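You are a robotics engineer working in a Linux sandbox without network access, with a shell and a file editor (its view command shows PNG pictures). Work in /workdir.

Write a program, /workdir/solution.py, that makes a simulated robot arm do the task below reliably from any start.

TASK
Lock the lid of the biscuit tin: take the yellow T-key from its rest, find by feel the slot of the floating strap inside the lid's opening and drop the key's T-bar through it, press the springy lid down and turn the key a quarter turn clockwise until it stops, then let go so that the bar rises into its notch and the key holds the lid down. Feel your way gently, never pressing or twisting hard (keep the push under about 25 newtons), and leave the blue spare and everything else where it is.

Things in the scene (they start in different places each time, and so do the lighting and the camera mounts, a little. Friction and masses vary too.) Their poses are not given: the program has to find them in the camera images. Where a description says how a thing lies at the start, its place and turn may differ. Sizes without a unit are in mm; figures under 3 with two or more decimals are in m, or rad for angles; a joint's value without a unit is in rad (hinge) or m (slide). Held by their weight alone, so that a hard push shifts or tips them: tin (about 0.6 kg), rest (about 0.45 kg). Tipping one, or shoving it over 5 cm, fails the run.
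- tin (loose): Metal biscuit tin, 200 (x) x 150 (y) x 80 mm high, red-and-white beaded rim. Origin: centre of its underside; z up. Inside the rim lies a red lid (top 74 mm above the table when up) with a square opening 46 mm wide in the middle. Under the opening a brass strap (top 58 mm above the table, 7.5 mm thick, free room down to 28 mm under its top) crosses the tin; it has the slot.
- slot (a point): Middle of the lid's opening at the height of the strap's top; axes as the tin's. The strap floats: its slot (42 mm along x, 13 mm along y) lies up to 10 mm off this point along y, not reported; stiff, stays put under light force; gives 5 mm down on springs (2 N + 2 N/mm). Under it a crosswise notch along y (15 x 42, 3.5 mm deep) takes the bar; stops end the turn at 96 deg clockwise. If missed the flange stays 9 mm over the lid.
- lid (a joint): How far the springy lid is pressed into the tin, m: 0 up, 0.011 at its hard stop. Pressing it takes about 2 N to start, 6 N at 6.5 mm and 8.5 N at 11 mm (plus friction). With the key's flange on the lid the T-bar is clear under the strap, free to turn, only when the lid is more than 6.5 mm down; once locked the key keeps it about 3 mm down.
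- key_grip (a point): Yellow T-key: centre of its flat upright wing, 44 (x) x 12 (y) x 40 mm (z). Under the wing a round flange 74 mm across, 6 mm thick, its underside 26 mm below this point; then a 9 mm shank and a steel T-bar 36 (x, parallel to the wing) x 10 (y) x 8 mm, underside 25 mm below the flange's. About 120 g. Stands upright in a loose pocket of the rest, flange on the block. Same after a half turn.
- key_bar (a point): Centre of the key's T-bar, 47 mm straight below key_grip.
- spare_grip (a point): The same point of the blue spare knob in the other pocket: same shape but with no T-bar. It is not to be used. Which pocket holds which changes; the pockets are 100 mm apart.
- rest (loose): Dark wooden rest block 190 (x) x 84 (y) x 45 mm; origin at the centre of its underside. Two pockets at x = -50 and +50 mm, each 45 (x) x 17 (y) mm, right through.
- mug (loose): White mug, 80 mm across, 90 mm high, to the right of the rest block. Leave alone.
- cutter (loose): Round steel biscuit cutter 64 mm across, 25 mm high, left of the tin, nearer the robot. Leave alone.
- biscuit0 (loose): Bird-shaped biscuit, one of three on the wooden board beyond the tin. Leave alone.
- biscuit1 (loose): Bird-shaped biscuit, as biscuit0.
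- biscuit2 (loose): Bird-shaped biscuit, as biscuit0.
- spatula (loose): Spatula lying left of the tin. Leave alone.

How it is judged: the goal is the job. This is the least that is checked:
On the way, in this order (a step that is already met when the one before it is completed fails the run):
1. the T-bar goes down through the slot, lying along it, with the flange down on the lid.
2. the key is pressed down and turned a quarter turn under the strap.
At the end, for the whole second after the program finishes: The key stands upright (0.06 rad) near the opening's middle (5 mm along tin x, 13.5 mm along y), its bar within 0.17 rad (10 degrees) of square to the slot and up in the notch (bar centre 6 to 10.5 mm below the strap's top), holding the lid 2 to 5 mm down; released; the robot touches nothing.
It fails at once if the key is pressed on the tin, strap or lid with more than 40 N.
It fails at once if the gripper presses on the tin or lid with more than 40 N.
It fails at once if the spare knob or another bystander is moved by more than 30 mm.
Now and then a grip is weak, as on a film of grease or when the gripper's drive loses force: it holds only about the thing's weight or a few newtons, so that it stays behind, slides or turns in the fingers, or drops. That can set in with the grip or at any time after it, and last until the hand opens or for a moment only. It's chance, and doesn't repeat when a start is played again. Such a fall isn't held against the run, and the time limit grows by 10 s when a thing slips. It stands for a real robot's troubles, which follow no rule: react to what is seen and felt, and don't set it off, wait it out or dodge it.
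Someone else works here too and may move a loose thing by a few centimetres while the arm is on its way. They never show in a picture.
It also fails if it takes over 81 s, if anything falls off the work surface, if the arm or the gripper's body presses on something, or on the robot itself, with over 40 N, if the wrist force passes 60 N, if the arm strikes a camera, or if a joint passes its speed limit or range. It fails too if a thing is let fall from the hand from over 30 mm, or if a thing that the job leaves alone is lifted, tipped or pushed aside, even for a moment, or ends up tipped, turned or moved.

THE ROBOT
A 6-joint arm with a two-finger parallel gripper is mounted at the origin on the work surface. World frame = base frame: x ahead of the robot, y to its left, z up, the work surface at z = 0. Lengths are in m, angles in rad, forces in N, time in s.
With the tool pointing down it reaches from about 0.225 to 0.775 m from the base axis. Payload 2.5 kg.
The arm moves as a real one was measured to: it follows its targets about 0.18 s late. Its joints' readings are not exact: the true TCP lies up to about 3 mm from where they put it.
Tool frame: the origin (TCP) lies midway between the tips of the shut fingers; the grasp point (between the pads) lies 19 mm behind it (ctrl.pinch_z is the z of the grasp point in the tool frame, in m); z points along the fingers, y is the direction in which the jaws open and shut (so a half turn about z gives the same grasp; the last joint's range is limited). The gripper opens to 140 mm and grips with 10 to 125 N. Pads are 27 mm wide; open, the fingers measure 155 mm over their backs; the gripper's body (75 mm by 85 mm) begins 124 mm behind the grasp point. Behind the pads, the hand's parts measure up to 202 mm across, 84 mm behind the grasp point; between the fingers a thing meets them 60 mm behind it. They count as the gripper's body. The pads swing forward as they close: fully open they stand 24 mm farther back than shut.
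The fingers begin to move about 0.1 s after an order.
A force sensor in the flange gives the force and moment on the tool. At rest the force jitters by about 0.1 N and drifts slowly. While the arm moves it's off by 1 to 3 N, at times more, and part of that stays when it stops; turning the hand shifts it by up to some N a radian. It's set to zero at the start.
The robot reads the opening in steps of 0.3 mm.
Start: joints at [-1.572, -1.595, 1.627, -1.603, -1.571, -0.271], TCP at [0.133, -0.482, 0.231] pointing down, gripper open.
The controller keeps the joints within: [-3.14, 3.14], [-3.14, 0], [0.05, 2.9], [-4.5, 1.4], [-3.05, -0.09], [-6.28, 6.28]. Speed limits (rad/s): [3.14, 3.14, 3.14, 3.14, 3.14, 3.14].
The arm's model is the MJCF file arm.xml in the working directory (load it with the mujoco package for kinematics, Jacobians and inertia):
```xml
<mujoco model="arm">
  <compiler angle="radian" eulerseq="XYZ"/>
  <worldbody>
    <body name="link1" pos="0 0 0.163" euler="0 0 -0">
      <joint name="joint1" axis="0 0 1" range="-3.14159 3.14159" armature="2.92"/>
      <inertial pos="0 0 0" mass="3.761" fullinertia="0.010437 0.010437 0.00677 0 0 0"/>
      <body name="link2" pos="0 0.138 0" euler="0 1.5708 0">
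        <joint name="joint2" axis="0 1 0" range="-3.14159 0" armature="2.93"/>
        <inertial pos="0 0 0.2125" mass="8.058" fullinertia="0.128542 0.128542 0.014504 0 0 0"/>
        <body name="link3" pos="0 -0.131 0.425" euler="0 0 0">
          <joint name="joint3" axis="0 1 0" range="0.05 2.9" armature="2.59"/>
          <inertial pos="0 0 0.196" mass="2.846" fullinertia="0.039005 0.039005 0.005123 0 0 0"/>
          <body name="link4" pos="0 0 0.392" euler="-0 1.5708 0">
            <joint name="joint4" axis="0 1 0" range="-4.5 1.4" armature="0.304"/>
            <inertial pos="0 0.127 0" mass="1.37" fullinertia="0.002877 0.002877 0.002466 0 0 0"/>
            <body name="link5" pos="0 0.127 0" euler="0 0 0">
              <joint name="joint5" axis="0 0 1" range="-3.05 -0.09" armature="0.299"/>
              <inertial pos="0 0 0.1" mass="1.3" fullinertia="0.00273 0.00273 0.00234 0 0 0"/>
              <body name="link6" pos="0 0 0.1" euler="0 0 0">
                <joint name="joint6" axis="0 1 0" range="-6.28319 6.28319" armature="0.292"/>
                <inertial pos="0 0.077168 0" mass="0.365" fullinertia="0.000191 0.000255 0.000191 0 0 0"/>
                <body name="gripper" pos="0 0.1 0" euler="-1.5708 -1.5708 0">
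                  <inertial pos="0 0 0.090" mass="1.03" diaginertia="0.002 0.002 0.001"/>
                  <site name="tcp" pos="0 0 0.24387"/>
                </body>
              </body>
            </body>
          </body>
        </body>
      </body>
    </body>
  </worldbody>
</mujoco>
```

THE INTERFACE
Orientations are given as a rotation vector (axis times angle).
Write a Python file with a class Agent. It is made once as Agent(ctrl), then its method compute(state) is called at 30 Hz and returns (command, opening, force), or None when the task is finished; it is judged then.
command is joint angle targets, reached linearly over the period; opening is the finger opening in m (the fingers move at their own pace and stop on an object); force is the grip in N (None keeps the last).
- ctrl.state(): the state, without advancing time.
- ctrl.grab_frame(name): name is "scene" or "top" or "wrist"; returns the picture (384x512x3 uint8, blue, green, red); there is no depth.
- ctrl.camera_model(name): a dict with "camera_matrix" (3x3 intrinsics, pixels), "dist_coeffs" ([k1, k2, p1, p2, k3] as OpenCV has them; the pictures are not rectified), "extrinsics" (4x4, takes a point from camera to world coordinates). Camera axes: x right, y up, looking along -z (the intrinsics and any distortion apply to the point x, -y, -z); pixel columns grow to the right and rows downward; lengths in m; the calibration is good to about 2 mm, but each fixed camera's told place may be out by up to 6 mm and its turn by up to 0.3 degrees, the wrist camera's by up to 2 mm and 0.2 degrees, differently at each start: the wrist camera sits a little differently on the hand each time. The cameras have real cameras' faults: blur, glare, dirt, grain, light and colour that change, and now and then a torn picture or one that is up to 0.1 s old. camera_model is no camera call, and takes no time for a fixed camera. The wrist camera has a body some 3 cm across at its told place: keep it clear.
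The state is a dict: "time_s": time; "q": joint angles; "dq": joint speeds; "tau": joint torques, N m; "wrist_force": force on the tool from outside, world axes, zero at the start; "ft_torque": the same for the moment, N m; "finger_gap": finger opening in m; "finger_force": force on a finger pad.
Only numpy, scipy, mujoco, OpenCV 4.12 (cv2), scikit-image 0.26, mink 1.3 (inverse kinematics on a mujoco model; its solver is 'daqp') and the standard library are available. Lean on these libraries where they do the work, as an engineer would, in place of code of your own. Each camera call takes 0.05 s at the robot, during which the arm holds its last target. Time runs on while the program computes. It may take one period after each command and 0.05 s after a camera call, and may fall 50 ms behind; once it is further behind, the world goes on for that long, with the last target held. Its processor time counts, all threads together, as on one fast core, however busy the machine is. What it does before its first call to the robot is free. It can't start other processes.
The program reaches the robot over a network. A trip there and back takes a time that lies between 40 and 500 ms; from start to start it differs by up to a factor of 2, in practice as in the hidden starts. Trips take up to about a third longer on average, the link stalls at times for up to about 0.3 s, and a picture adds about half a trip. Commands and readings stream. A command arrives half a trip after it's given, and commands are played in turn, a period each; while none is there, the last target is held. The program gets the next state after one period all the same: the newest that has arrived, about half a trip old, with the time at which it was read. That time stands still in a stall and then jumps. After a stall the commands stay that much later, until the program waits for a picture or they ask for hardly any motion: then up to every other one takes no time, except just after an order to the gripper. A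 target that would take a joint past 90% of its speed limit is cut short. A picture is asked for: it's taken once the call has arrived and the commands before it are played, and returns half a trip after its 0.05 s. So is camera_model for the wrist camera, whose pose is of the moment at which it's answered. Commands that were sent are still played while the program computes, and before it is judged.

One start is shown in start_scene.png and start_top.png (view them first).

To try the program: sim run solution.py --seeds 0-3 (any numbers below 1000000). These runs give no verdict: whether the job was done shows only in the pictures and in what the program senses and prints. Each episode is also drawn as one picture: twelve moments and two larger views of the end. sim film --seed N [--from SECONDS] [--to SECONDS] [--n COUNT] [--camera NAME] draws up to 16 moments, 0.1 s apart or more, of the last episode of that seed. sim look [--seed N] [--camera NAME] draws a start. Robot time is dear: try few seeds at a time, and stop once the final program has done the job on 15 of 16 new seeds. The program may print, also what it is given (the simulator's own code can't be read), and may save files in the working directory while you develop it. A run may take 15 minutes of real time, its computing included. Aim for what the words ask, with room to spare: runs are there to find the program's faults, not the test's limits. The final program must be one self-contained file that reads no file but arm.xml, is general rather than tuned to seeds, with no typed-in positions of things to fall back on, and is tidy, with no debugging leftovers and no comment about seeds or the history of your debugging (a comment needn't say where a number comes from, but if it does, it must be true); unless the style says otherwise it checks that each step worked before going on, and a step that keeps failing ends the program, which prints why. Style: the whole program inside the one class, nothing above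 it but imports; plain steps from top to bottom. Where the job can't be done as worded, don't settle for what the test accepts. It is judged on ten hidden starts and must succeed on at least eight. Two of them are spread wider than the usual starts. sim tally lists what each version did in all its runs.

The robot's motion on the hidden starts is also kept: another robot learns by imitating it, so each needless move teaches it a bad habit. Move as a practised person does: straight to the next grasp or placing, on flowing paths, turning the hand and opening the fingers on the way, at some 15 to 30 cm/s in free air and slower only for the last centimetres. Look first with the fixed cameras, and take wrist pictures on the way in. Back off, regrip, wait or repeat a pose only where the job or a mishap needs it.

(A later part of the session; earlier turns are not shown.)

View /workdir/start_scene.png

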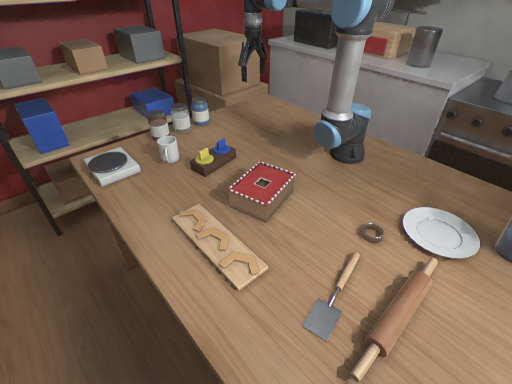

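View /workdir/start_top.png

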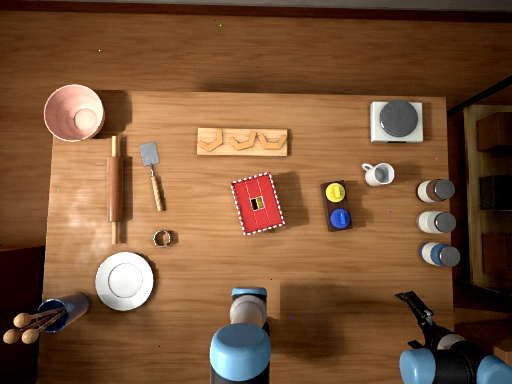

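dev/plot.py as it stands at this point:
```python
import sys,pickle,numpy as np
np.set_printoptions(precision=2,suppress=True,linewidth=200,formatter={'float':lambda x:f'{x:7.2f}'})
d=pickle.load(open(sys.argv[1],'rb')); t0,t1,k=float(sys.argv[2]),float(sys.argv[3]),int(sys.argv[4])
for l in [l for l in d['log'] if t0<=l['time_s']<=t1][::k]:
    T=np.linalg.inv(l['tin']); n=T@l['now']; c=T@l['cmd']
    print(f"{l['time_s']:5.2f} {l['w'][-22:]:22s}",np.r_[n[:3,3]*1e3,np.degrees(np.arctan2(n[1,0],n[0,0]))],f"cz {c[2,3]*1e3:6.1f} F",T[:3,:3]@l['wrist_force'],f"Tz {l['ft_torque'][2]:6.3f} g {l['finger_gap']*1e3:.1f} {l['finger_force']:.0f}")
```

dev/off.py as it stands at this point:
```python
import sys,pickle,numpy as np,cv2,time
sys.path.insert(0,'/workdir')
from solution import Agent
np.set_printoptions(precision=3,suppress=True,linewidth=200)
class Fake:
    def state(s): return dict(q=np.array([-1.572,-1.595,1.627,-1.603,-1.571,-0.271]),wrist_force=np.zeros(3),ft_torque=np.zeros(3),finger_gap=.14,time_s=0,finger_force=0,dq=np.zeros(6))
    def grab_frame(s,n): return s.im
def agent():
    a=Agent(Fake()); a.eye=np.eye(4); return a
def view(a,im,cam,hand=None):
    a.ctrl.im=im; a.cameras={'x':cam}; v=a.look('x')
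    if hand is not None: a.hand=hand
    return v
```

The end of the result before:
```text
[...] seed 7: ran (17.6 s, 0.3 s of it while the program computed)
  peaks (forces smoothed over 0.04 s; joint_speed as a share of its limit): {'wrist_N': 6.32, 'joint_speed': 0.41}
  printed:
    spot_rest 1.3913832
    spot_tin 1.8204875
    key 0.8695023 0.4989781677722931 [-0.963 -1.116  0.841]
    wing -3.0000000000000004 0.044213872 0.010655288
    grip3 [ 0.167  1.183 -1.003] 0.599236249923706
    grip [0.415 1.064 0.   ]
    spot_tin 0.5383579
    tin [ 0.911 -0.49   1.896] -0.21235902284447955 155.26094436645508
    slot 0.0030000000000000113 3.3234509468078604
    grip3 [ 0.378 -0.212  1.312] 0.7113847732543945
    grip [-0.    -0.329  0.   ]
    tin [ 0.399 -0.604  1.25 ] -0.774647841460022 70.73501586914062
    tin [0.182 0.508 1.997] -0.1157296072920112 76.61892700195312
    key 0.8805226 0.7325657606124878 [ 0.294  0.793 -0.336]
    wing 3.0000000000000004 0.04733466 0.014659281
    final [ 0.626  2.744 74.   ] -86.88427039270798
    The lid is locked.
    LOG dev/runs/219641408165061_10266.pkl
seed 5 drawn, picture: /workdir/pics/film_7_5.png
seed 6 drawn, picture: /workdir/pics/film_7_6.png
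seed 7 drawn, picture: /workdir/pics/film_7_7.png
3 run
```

```bash
cd /workdir; python3 dev/plot.py dev/runs/219656395983161_10265.pkl 3.4 6.8 2| cut -c1-140;  python3 dev/plot.py dev/runs/219642067699563_10263.pkl 6.5 16 3| cut -c1-140
cat > dev/ends.py <<'E'
import sys; sys.path.insert(0,'dev')
from off import *
a=agent(); out=[]
for f in sys.argv[1:]:
    d=pickle.load(open(f,'rb')); p=d['pics'][-1]
    G=a.grid(0.06,0.0004)[::-1,::-1]
    im=cv2.remap(p['im'],a.pixels(p['cam'],p['tin']@a.pose(z=0.077),G).reshape(G.shape[:2]+(2,)),None,cv2.INTER_CUBIC)
    im[150,:]=im[:,150]=(0,255,0); out.append(im)
while len(out)%min(len(out),4): out.append(out[0]*0)
cv2.imwrite('/tmp/m.png',np.vstack([np.hstack(out[i:i+4]) for i in range(0,len(out),4)]))
E
python3 dev/ends.py dev/runs/2196*
```

View /tmp/m.png

View /workdir/pics/film_7_6.png

```text
 3.42 _key/close/settle/wait [  39.64 -314.00   59.55  -14.18] cz   45.0 F [  -3.48    0.15    0.75] Tz -0.050 g 45.1 0
 3.48 _key/close/settle/wait [  39.67 -313.99   52.92  -14.18] cz   45.0 F [  -2.93   -0.44   -0.47] Tz -0.045 g 45.1 0
 3.55 take_key/close/wait    [  39.72 -313.98   48.94  -14.18] cz   45.0 F [  -2.81   -1.35   -0.77] Tz -0.042 g 45.1 0
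 3.62 take_key/close/wait    [  39.80 -314.02   46.92  -14.18] cz   45.0 F [  -3.18   -0.78    0.12] Tz -0.047 g 45.1 0
 3.68 take_key/close/wait    [  39.84 -314.08   45.93  -14.18] cz   45.0 F [  -3.66   -0.56    0.10] Tz -0.052 g 45.1 0
 3.73 take_key/close/wait    [  39.87 -314.07   45.54  -14.18] cz   45.0 F [  -2.99   -0.47    0.36] Tz -0.067 g 37.1 0
 3.82 take_key/close/wait    [  39.91 -314.09   45.21  -14.18] cz   45.0 F [  -3.32   -0.78    0.30] Tz -0.042 g 16.3 0
 3.88 carry_to_tin/move      [  40.06 -314.20   45.31  -14.18] cz   47.3 F [  -3.38   -0.38    1.79] Tz -0.042 g 10.4 51
 3.95 carry_to_tin/move      [  40.06 -314.19   45.31  -14.18] cz   52.8 F [  -3.93   -0.23    3.12] Tz -0.084 g 10.4 51
 4.02 carry_to_tin/move      [  39.92 -314.11   45.45  -14.18] cz   61.3 F [  -3.04   -0.54   -1.77] Tz -0.061 g 10.4 50
 4.08 carry_to_tin/move      [  39.72 -313.98   46.76  -14.18] cz   73.0 F [  -3.61   -0.77   -1.76] Tz -0.049 g 11.1 27
 4.15 carry_to_tin/move      [  39.69 -313.95   50.38  -14.18] cz   87.8 F [  -2.47   -0.46   -2.16] Tz -0.025 g 11.7 6
 4.22 carry_to_tin/move      [  39.73 -313.97   56.69  -14.18] cz  105.7 F [  -2.90    0.03   -1.50] Tz -0.053 g 11.7 5
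 4.28 carry_to_tin/move      [  39.81 -314.02   65.85  -14.18] cz  122.8 F [  -2.65    1.07   -1.87] Tz -0.048 g 11.7 4
 4.35 carry_to_tin/move      [  39.94 -314.08   77.99  -14.18] cz  128.0 F [  -2.85    1.14   -1.19] Tz -0.043 g 11.7 3
 4.42 recover/wait           [  39.89 -313.39   92.87  -14.14] cz   92.9 F [  -3.89   -1.15   -0.69] Tz -0.049 g 0.6 0
 4.48 recover/wait           [  38.60 -308.07  107.27  -13.87] cz   92.9 F [  -2.17   -2.73    0.67] Tz -0.039 g 0.0 0
 4.55 recover/wait           [  37.30 -300.61  115.20  -13.47] cz   92.9 F [  -4.49    5.09    7.75] Tz -0.062 g -0.0 0
 4.62 recover/wait           [  38.08 -303.62  108.91  -13.61] cz   92.9 F [  -2.98   -0.19    0.14] Tz -0.069 g 9.8 0
 4.68 recover                [  38.54 -307.67  101.40  -13.84] cz   92.9 F [  -4.00   -1.35   -0.42] Tz -0.062 g 26.4 0
 4.75 take_key/move          [  39.04 -310.36   97.11  -13.99] cz   94.4 F [  -3.23   -1.14    0.20] Tz -0.057 g 42.7 0
 4.82 take_key/move          [  39.40 -311.86   94.87  -14.07] cz   98.0 F [  -2.82   -0.13    0.30] Tz -0.083 g 45.1 0
 4.88 take_key/move          [  39.35 -312.58   94.01  -14.11] cz  103.6 F [  -2.88    0.07   -0.24] Tz -0.054 g 45.1 0
 4.95 take_key/move          [  38.21 -312.63   94.46  -14.12] cz  108.1 F [  -2.62   -0.29   -0.43] Tz -0.053 g 45.1 0
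 5.02 take_key/move          [  35.46 -312.21   96.56  -14.14] cz  110.0 F [  -2.51    0.09   -0.14] Tz -0.059 g 45.1 0
 5.08 take_key/settle/wait   [  31.37 -311.44  100.26  -14.15] cz  110.0 F [  -2.26   -0.99   -0.64] Tz -0.046 g 45.1 0
 5.15 take_key/settle/wait   [  27.20 -310.64  104.18  -14.16] cz  110.0 F [  -2.75   -0.12   -0.55] Tz -0.050 g 45.1 0
 5.22 take_key/settle/wait   [  24.25 -310.08  107.11  -14.17] cz  110.0 F [  -3.94   -0.29   -0.14] Tz -0.047 g 45.1 0
 5.28 take_key/settle/wait   [  22.44 -309.67  108.60  -14.18] cz  110.0 F [  -3.26   -0.36   -0.00] Tz -0.053 g 45.1 0
 5.34 take_key/settle/wait   [  21.59 -309.47  109.28  -14.18] cz  110.0 F [  -3.15   -0.29   -0.50] Tz -0.072 g 45.1 0
 5.54 take_key/move          [  20.66 -309.24  109.91  -14.18] cz  109.4 F [  -3.02   -0.44    0.35] Tz -0.051 g 45.1 0
 5.61 take_key/move          [  20.60 -309.23  109.96  -14.18] cz  107.2 F [  -3.34   -0.55    0.30] Tz -0.034 g 45.1 0
 5.67 take_key/move          [  21.01 -309.27  109.89  -14.22] cz  101.4 F [  -2.97    0.05    0.60] Tz -0.048 g 45.1 0
 5.74 take_key/move          [  22.66 -309.74  109.35  -14.41] cz   92.2 F [  -4.22   -0.08    0.97] Tz -0.080 g 45.1 0
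 5.81 take_key/move          [  26.01 -310.65  107.49  -14.76] cz   82.4 F [  -4.35   -0.74    1.55] Tz -0.061 g 45.1 0
 5.88 take_key/move          [  30.17 -311.78  103.28  -15.19] cz   72.4 F [  -2.50   -0.10    1.24] Tz -0.048 g 45.1 0
 5.94 take_key/move          [  33.72 -312.67   96.56  -15.56] cz   62.4 F [  -3.32    0.32    1.40] Tz -0.058 g 45.1 0
 6.01 take_key/move          [  36.12 -313.26   88.18  -15.82] cz   53.0 F [  -3.12   -0.33    0.59] Tz -0.053 g 45.1 0
 6.08 take_key/move          [  37.66 -313.64   79.04  -15.98] cz   46.8 F [  -3.65   -0.51    1.99] Tz -0.037 g 45.1 0
 6.14 take_key/move          [  38.51 -313.85   69.51  -16.07] cz   45.0 F [  -2.65    0.06    0.40] Tz -0.054 g 45.1 0
 6.21 _key/close/settle/wait [  38.86 -313.89   60.57  -16.13] cz   45.0 F [  -3.68   -0.23    1.25] Tz -0.053 g 45.1 0
 6.28 _key/close/settle/wait [  38.96 -313.84   53.62  -16.15] cz   45.0 F [  -3.00   -0.59    0.52] Tz -0.047 g 45.1 0
 6.34 take_key/close/wait    [  39.00 -313.82   49.31  -16.17] cz   45.0 F [  -3.34    0.09   -0.08] Tz -0.045 g 45.1 0
 6.41 take_key/close/wait    [  39.10 -313.86   47.11  -16.17] cz   45.0 F [  -3.54    0.11   -0.16] Tz -0.061 g 45.1 0
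 6.47 take_key/close/wait    [  39.16 -313.87   46.02  -16.17] cz   45.0 F [  -3.19   -0.56    0.01] Tz -0.043 g 45.1 0
 6.54 take_key/close/wait    [  39.19 -313.91   45.50  -16.18] cz   45.0 F [  -3.61   -0.73   -0.00] Tz -0.036 g 33.2 0
 6.61 take_key/close/wait    [  39.21 -313.93   45.22  -16.18] cz   45.0 F [  -3.05   -0.53    0.13] Tz -0.058 g 16.3 0
 6.67 carry_to_tin/move      [  39.38 -314.01   45.33  -16.18] cz   47.3 F [  -3.61   -0.09    2.12] Tz -0.071 g 10.4 51
 6.74 carry_to_tin/move      [  39.39 -314.02   45.35  -16.18] cz   52.8 F [  -3.53   -0.24    3.32] Tz -0.077 g 10.4 51
 6.53 insert/move            [ -33.12  -16.30  121.90   -2.38] cz  118.0 F [  -0.88   -2.91   -1.86] Tz  0.080 g 10.4 50
 6.62 insert/move            [ -22.96   -9.23  121.28   -1.66] cz  107.5 F [  -0.37   -1.26   -0.67] Tz  0.086 g 10.4 50
 6.72 insert/move            [ -11.94   -1.57  118.49   -0.88] cz  102.0 F [  -0.87   -2.99    1.26] Tz  0.096 g 10.4 50
 6.83 insert/feel_down/creep [  -4.71    3.69  111.39   -0.35] cz   99.5 F [  -0.62   -2.02   -1.78] Tz  0.086 g 10.4 50
 6.92 insert/feel_down/creep [  -1.85    5.96  105.19   -0.13] cz   97.0 F [  -0.82   -1.87   -1.66] Tz  0.065 g 10.4 50
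 7.03 insert/feel_down/creep [  -0.70    6.81  101.39   -0.04] cz   94.5 F [  -0.35   -2.13   -1.23] Tz  0.098 g 10.4 50
 7.12 insert/feel_down/creep [  -0.28    7.10   98.41   -0.01] cz   92.0 F [  -1.08   -2.62   -0.34] Tz  0.086 g 10.4 50
 7.22 insert/feel_down/creep [  -0.12    7.21   95.76   -0.00] cz   89.5 F [  -0.73   -2.40   -0.61] Tz  0.077 g 10.4 50
 7.33 insert/feel_down/creep [  -0.08    7.23   93.21   -0.00] cz   87.0 F [  -0.90   -2.19   -0.16] Tz  0.078 g 10.4 50
 7.42 insert/feel_down/creep [  -0.07    7.25   90.68    0.00] cz   86.0 F [  -0.86   -2.47   -0.46] Tz  0.073 g 10.4 50
 7.53 insert/feel_down/creep [  -0.09    7.24   88.36   -0.00] cz   85.0 F [  -1.07   -2.16   -0.38] Tz  0.071 g 10.4 50
 7.62 insert/feel_down/creep [  -0.10    7.24   86.74   -0.00] cz   84.0 F [  -0.81   -2.25   -1.06] Tz  0.077 g 10.4 50
 7.72 insert/feel_down/creep [  -0.08    7.25   85.54    0.00] cz   83.0 F [  -0.86   -2.39   -1.18] Tz  0.090 g 10.4 50
 7.83 insert/feel_down/creep [  -0.07    7.25   84.46   -0.00] cz   82.0 F [  -0.98   -1.94   -0.89] Tz  0.083 g 10.4 50
 7.92 insert/feel_down/creep [  -0.08    7.26   83.43    0.00] cz   81.0 F [  -0.74   -2.27   -0.85] Tz  0.077 g 10.4 50
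 8.03 insert/feel_down/creep [  -0.07    7.25   82.42   -0.00] cz   80.0 F [  -0.34   -1.38   -0.52] Tz  0.085 g 10.4 50
 8.12 insert/feel_down/creep [  -0.08    7.25   81.42   -0.00] cz   79.0 F [  -0.69   -1.90   -0.88] Tz  0.084 g 10.4 50
 8.22 insert/feel_down/creep [  -0.07    7.24   80.42   -0.00] cz   78.0 F [  -0.65   -1.99   -0.79] Tz  0.084 g 10.4 50
 8.32 insert/feel_down/creep [  -0.06    7.24   79.44   -0.00] cz   77.0 F [  -0.86   -1.76   -0.29] Tz  0.076 g 10.4 50
 8.43 insert/feel_down/creep [  -0.07    7.25   78.41    0.00] cz   76.0 F [  -0.27   -1.98   -1.43] Tz  0.060 g 10.4 50
 8.53 insert/feel_down/creep [  -0.08    7.25   77.42   -0.00] cz   75.0 F [  -0.50   -1.94   -0.76] Tz  0.051 g 10.4 50
 8.62 insert/feel_down/creep [  -0.06    7.24   76.43    0.00] cz   74.0 F [  -0.62   -1.65   -0.73] Tz  0.078 g 10.4 50
 8.72 insert/feel_down/creep [  -0.07    7.25   75.42    0.00] cz   73.0 F [  -0.13   -1.91   -0.87] Tz  0.058 g 10.4 50
 8.82 insert/feel_down/creep [  -0.07    7.24   74.42    0.00] cz   72.0 F [  -0.96   -2.07   -0.35] Tz  0.074 g 10.4 50
 8.93 insert/feel_down/creep [   0.02    7.27   73.54    0.00] cz   71.0 F [  -1.41   -2.35    2.12] Tz  0.072 g 10.4 51
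 9.03 insert/feel_down/creep [   0.05    7.26   72.60    0.00] cz   70.0 F [  -1.81   -2.16    2.64] Tz  0.086 g 10.4 51
 9.12 insert/feel_down/creep [   0.06    7.25   71.63    0.00] cz   69.0 F [  -1.78   -1.62    3.35] Tz  0.076 g 10.4 51
 9.22 insert/feel_down/creep [   0.09    7.25   70.67    0.00] cz   68.0 F [  -1.75   -1.64    3.42] Tz  0.064 g 10.4 51
 9.32 insert/feel_down/creep [   0.12    7.26   69.73    0.00] cz   67.0 F [  -1.40   -1.69    4.95] Tz  0.079 g 10.4 51
 9.43 insert/feel_down/creep [   0.12    7.27   68.76    0.00] cz   66.1 F [  -2.34   -2.09    5.03] Tz  0.084 g 10.4 51
 9.53 press/wait             [   0.14    7.27   67.80    0.00] cz   65.7 F [  -2.38   -2.53    5.39] Tz  0.065 g 10.4 51
 9.62 turn/move              [   0.17    7.28   66.89    0.00] cz   65.7 F [  -2.22   -2.06    5.94] Tz  0.078 g 10.4 51
 9.72 turn/move              [   0.19    7.26   66.38   -0.07] cz   65.7 F [  -1.48   -1.82    6.06] Tz  0.079 g 10.4 51
 9.82 turn/move              [   0.34    7.27   66.25   -1.37] cz   65.7 F [  -1.62   -2.03    6.28] Tz  0.142 g 10.4 51
 9.93 turn/move              [   0.39    7.26   66.21   -5.28] cz   65.7 F [  -0.84   -1.19    6.39] Tz  0.092 g 10.4 51
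10.03 turn/move              [   0.40    7.27   66.19  -11.25] cz   65.7 F [  -1.85   -1.72    6.68] Tz  0.100 g 10.4 51
10.12 turn/move              [   0.41    7.27   66.17  -18.15] cz   65.7 F [  -0.86   -1.15    6.57] Tz  0.096 g 10.4 51
10.22 turn/move              [   0.41    7.26   66.17  -25.41] cz   65.7 F [  -0.52   -1.23    5.30] Tz  0.091 g 10.4 51
10.32 turn/move              [   0.41    7.27   66.17  -32.79] cz   65.7 F [  -0.94   -0.44    6.76] Tz  0.085 g 10.4 51
10.43 turn/move              [   0.41    7.28   66.17  -40.21] cz   65.7 F [  -1.06    0.33    5.99] Tz  0.081 g 10.4 51
10.53 turn/move              [   0.41    7.27   66.18  -47.65] cz   65.7 F [  -1.36   -0.89    6.56] Tz  0.064 g 10.4 51
10.62 turn/move              [   0.42    7.29   66.20  -55.10] cz   65.7 F [  -0.14    0.37    5.32] Tz  0.049 g 10.4 51
10.72 turn/move              [   0.41    7.29   66.17  -62.54] cz   65.7 F [   0.68    0.14    6.22] Tz  0.040 g 10.4 51
10.82 turn/move              [   0.43    7.28   66.19  -69.99] cz   65.7 F [   0.38    0.77    5.98] Tz  0.044 g 10.4 51
10.92 turn/creep             [   0.42    7.27   66.18  -76.62] cz   65.7 F [  -0.24   -0.02    6.82] Tz  0.038 g 10.4 51
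11.03 turn/creep             [   0.42    7.24   66.18  -82.33] cz   65.7 F [   0.22    0.31    7.06] Tz  0.026 g 10.4 51
11.12 turn/creep             [   0.41    7.24   66.18  -84.97] cz   65.7 F [   0.88   -0.15    5.61] Tz  0.049 g 10.4 51
11.22 turn/creep             [   0.41    7.24   66.17  -86.39] cz   65.7 F [   1.22   -0.56    5.76] Tz  0.009 g 10.4 51
11.32 turn/creep             [   0.41    7.24   66.17  -87.34] cz   65.7 F [   1.09   -0.16    6.05] Tz  0.009 g 10.4 51
11.43 turn/creep             [   0.42    7.24   66.17  -88.11] cz   65.7 F [   0.51   -0.00    6.38] Tz  0.048 g 10.4 51
11.53 turn/creep             [   0.42    7.24   66.18  -88.83] cz   65.7 F [   0.40   -0.12    5.70] Tz  0.024 g 10.4 51
11.62 turn/creep             [   0.42    7.24   66.19  -89.52] cz   65.7 F [   0.91   -0.02    6.23] Tz  0.037 g 10.4 51
11.72 turn/creep             [   0.41    7.23   66.18  -90.21] cz   65.7 F [   0.46   -0.07    6.19] Tz  0.039 g 10.4 51
11.82 turn/creep             [   0.38    7.25   66.16  -90.84] cz   65.7 F [  -0.42   -0.60    6.39] Tz  0.068 g 10.4 51
11.93 turn/creep             [   0.25    7.29   66.13  -91.57] cz   65.7 F [  -0.73    0.31    6.68] Tz  0.101 g 10.4 51
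12.03 turn/creep             [   0.14    7.32   66.08  -92.26] cz   65.7 F [  -1.70    0.38    7.40] Tz  0.111 g 10.4 51
12.12 turn/creep             [   0.15    7.32   66.09  -92.94] cz   65.7 F [  -0.62    0.33    6.65] Tz  0.094 g 10.4 51
12.22 turn/creep             [   0.15    7.33   66.07  -93.62] cz   65.7 F [  -0.53    0.62    6.68] Tz  0.107 g 10.4 51
12.32 turn/creep             [   0.14    7.32   66.06  -94.31] cz   65.7 F [  -1.46    0.17    6.36] Tz  0.097 g 10.4 51
12.43 turn/creep             [   0.13    7.32   66.04  -94.99] cz   65.7 F [  -0.76    0.28    6.18] Tz  0.099 g 10.4 51
12.53 turn/creep             [   0.14    7.31   66.06  -95.67] cz   65.7 F [  -0.78   -0.11    5.82] Tz  0.093 g 10.4 51
12.62 turn/creep             [   0.13    7.31   66.05  -96.36] cz   65.7 F [  -0.90   -0.23    6.51] Tz  0.090 g 10.4 51
12.72 turn/creep             [   0.14    7.30   66.05  -97.04] cz   65.7 F [  -0.67    0.02    6.53] Tz  0.091 g 10.4 51
12.82 turn/creep             [   0.14    7.32   66.05  -97.72] cz   65.7 F [  -0.74    0.16    5.97] Tz  0.128 g 10.4 51
12.93 seat/settle/wait       [   0.27    7.29   66.07  -98.41] cz   66.1 F [   1.42    0.19    5.19] Tz  0.162 g 10.4 51
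13.03 seat/settle/wait       [   0.37    7.28   66.11  -99.04] cz   66.1 F [   1.25    0.26    4.41] Tz  0.134 g 10.4 51
13.12 seat/settle/wait       [   0.42    7.23   66.23  -98.17] cz   66.1 F [   0.20   -0.34    4.85] Tz -0.068 g 10.4 51
13.22 seat/creep             [  -0.53    9.09   66.46  -95.49] cz   66.1 F [   0.83   -0.50    5.40] Tz -0.071 g 10.4 51
13.50 seat/creep             [  -0.50    9.09   66.48  -95.35] cz   66.1 F [   1.26   -0.84    5.48] Tz -0.084 g 10.4 51
13.60 seat/creep             [  -0.42    9.07   66.50  -94.93] cz   66.1 F [   0.88   -0.32    5.67] Tz -0.074 g 10.4 51
13.70 seat/creep             [  -0.27    9.06   66.50  -93.99] cz   66.1 F [   0.96   -0.51    5.10] Tz -0.065 g 10.4 51
13.80 seat/creep             [  -0.06    9.05   66.51  -92.81] cz   66.3 F [   0.96   -0.50    5.58] Tz -0.060 g 10.4 51
13.89 seat/creep             [   0.14    9.06   66.51  -91.64] cz   67.0 F [   0.75   -0.85    5.82] Tz -0.053 g 10.4 51
13.99 seat/creep             [   0.28    9.03   66.67  -90.68] cz   67.7 F [   0.94   -0.88    5.90] Tz -0.079 g 10.4 51
14.10 seat/creep             [   0.34    9.03   67.17  -90.24] cz   68.4 F [   0.40   -0.63    5.09] Tz -0.045 g 10.4 51
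14.20 seat/creep             [   0.37    9.05   67.79  -90.09] cz   69.1 F [   1.11   -0.79    4.38] Tz -0.053 g 10.4 51
14.30 seat/creep             [   0.36    9.04   68.43  -90.03] cz   69.8 F [   1.49   -0.79    3.91] Tz -0.047 g 10.4 51
14.40 seat/wait              [   0.36    9.04   69.11  -90.02] cz   70.3 F [   1.77   -0.69    3.84] Tz -0.063 g 10.4 51
14.50 seat/wait              [   0.37    9.04   69.78  -90.01] cz   70.3 F [   1.52   -0.85    3.08] Tz -0.060 g 10.4 51
14.60 let_go/wait            [   0.36    9.04   70.25  -90.01] cz   70.3 F [   1.33   -0.62    2.60] Tz -0.042 g 10.4 51
14.70 let_go/wait            [   0.34    9.06   70.45  -90.01] cz   70.3 F [   1.12    0.03   -0.58] Tz -0.025 g 14.4 0
14.80 let_go/move            [   0.01    9.14   70.27  -90.00] cz   72.6 F [   1.10   -0.11    0.00] Tz -0.052 g 39.0 0
14.90 let_go/move            [  -0.06    9.12   70.36  -90.00] cz   81.9 F [   1.11   -0.17   -0.65] Tz -0.026 g 45.1 0
15.00 let_go/move            [  -0.16    9.12   72.45  -90.00] cz   98.3 F [   1.56    0.31   -0.78] Tz -0.020 g 45.1 0
15.10 let_go/move            [  -0.18    9.12   79.40  -90.00] cz  119.2 F [   0.99    1.07   -1.66] Tz -0.028 g 45.1 0
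15.20 let_go/move            [  -0.03    9.14   92.51  -90.00] cz  133.9 F [  -0.56   -0.34   -1.00] Tz -0.019 g 45.1 0
15.26 let_go/move            [   0.19    9.16  102.47  -90.00] cz  140.3 F [  -0.03    0.13   -0.84] Tz -0.006 g 45.1 0
15.40 let_go/settle/wait     [   0.57    9.19  124.85  -90.00] cz  140.3 F [   1.80   -0.32    0.30] Tz -0.047 g 45.1 0
15.50 let_go/settle/wait     [   0.36    9.18  132.88  -90.00] cz  140.3 F [   0.84   -0.59   -0.31] Tz -0.036 g 45.1 0
15.60 let_go/settle/wait     [   0.19    9.16  137.33  -90.00] cz  140.3 F [   1.16    0.79   -0.76] Tz -0.024 g 45.1 0
15.70 let_go/settle/wait     [   0.11    9.15  139.25  -90.00] cz  140.3 F [   1.36   -0.35   -0.75] Tz -0.031 g 45.1 0
```

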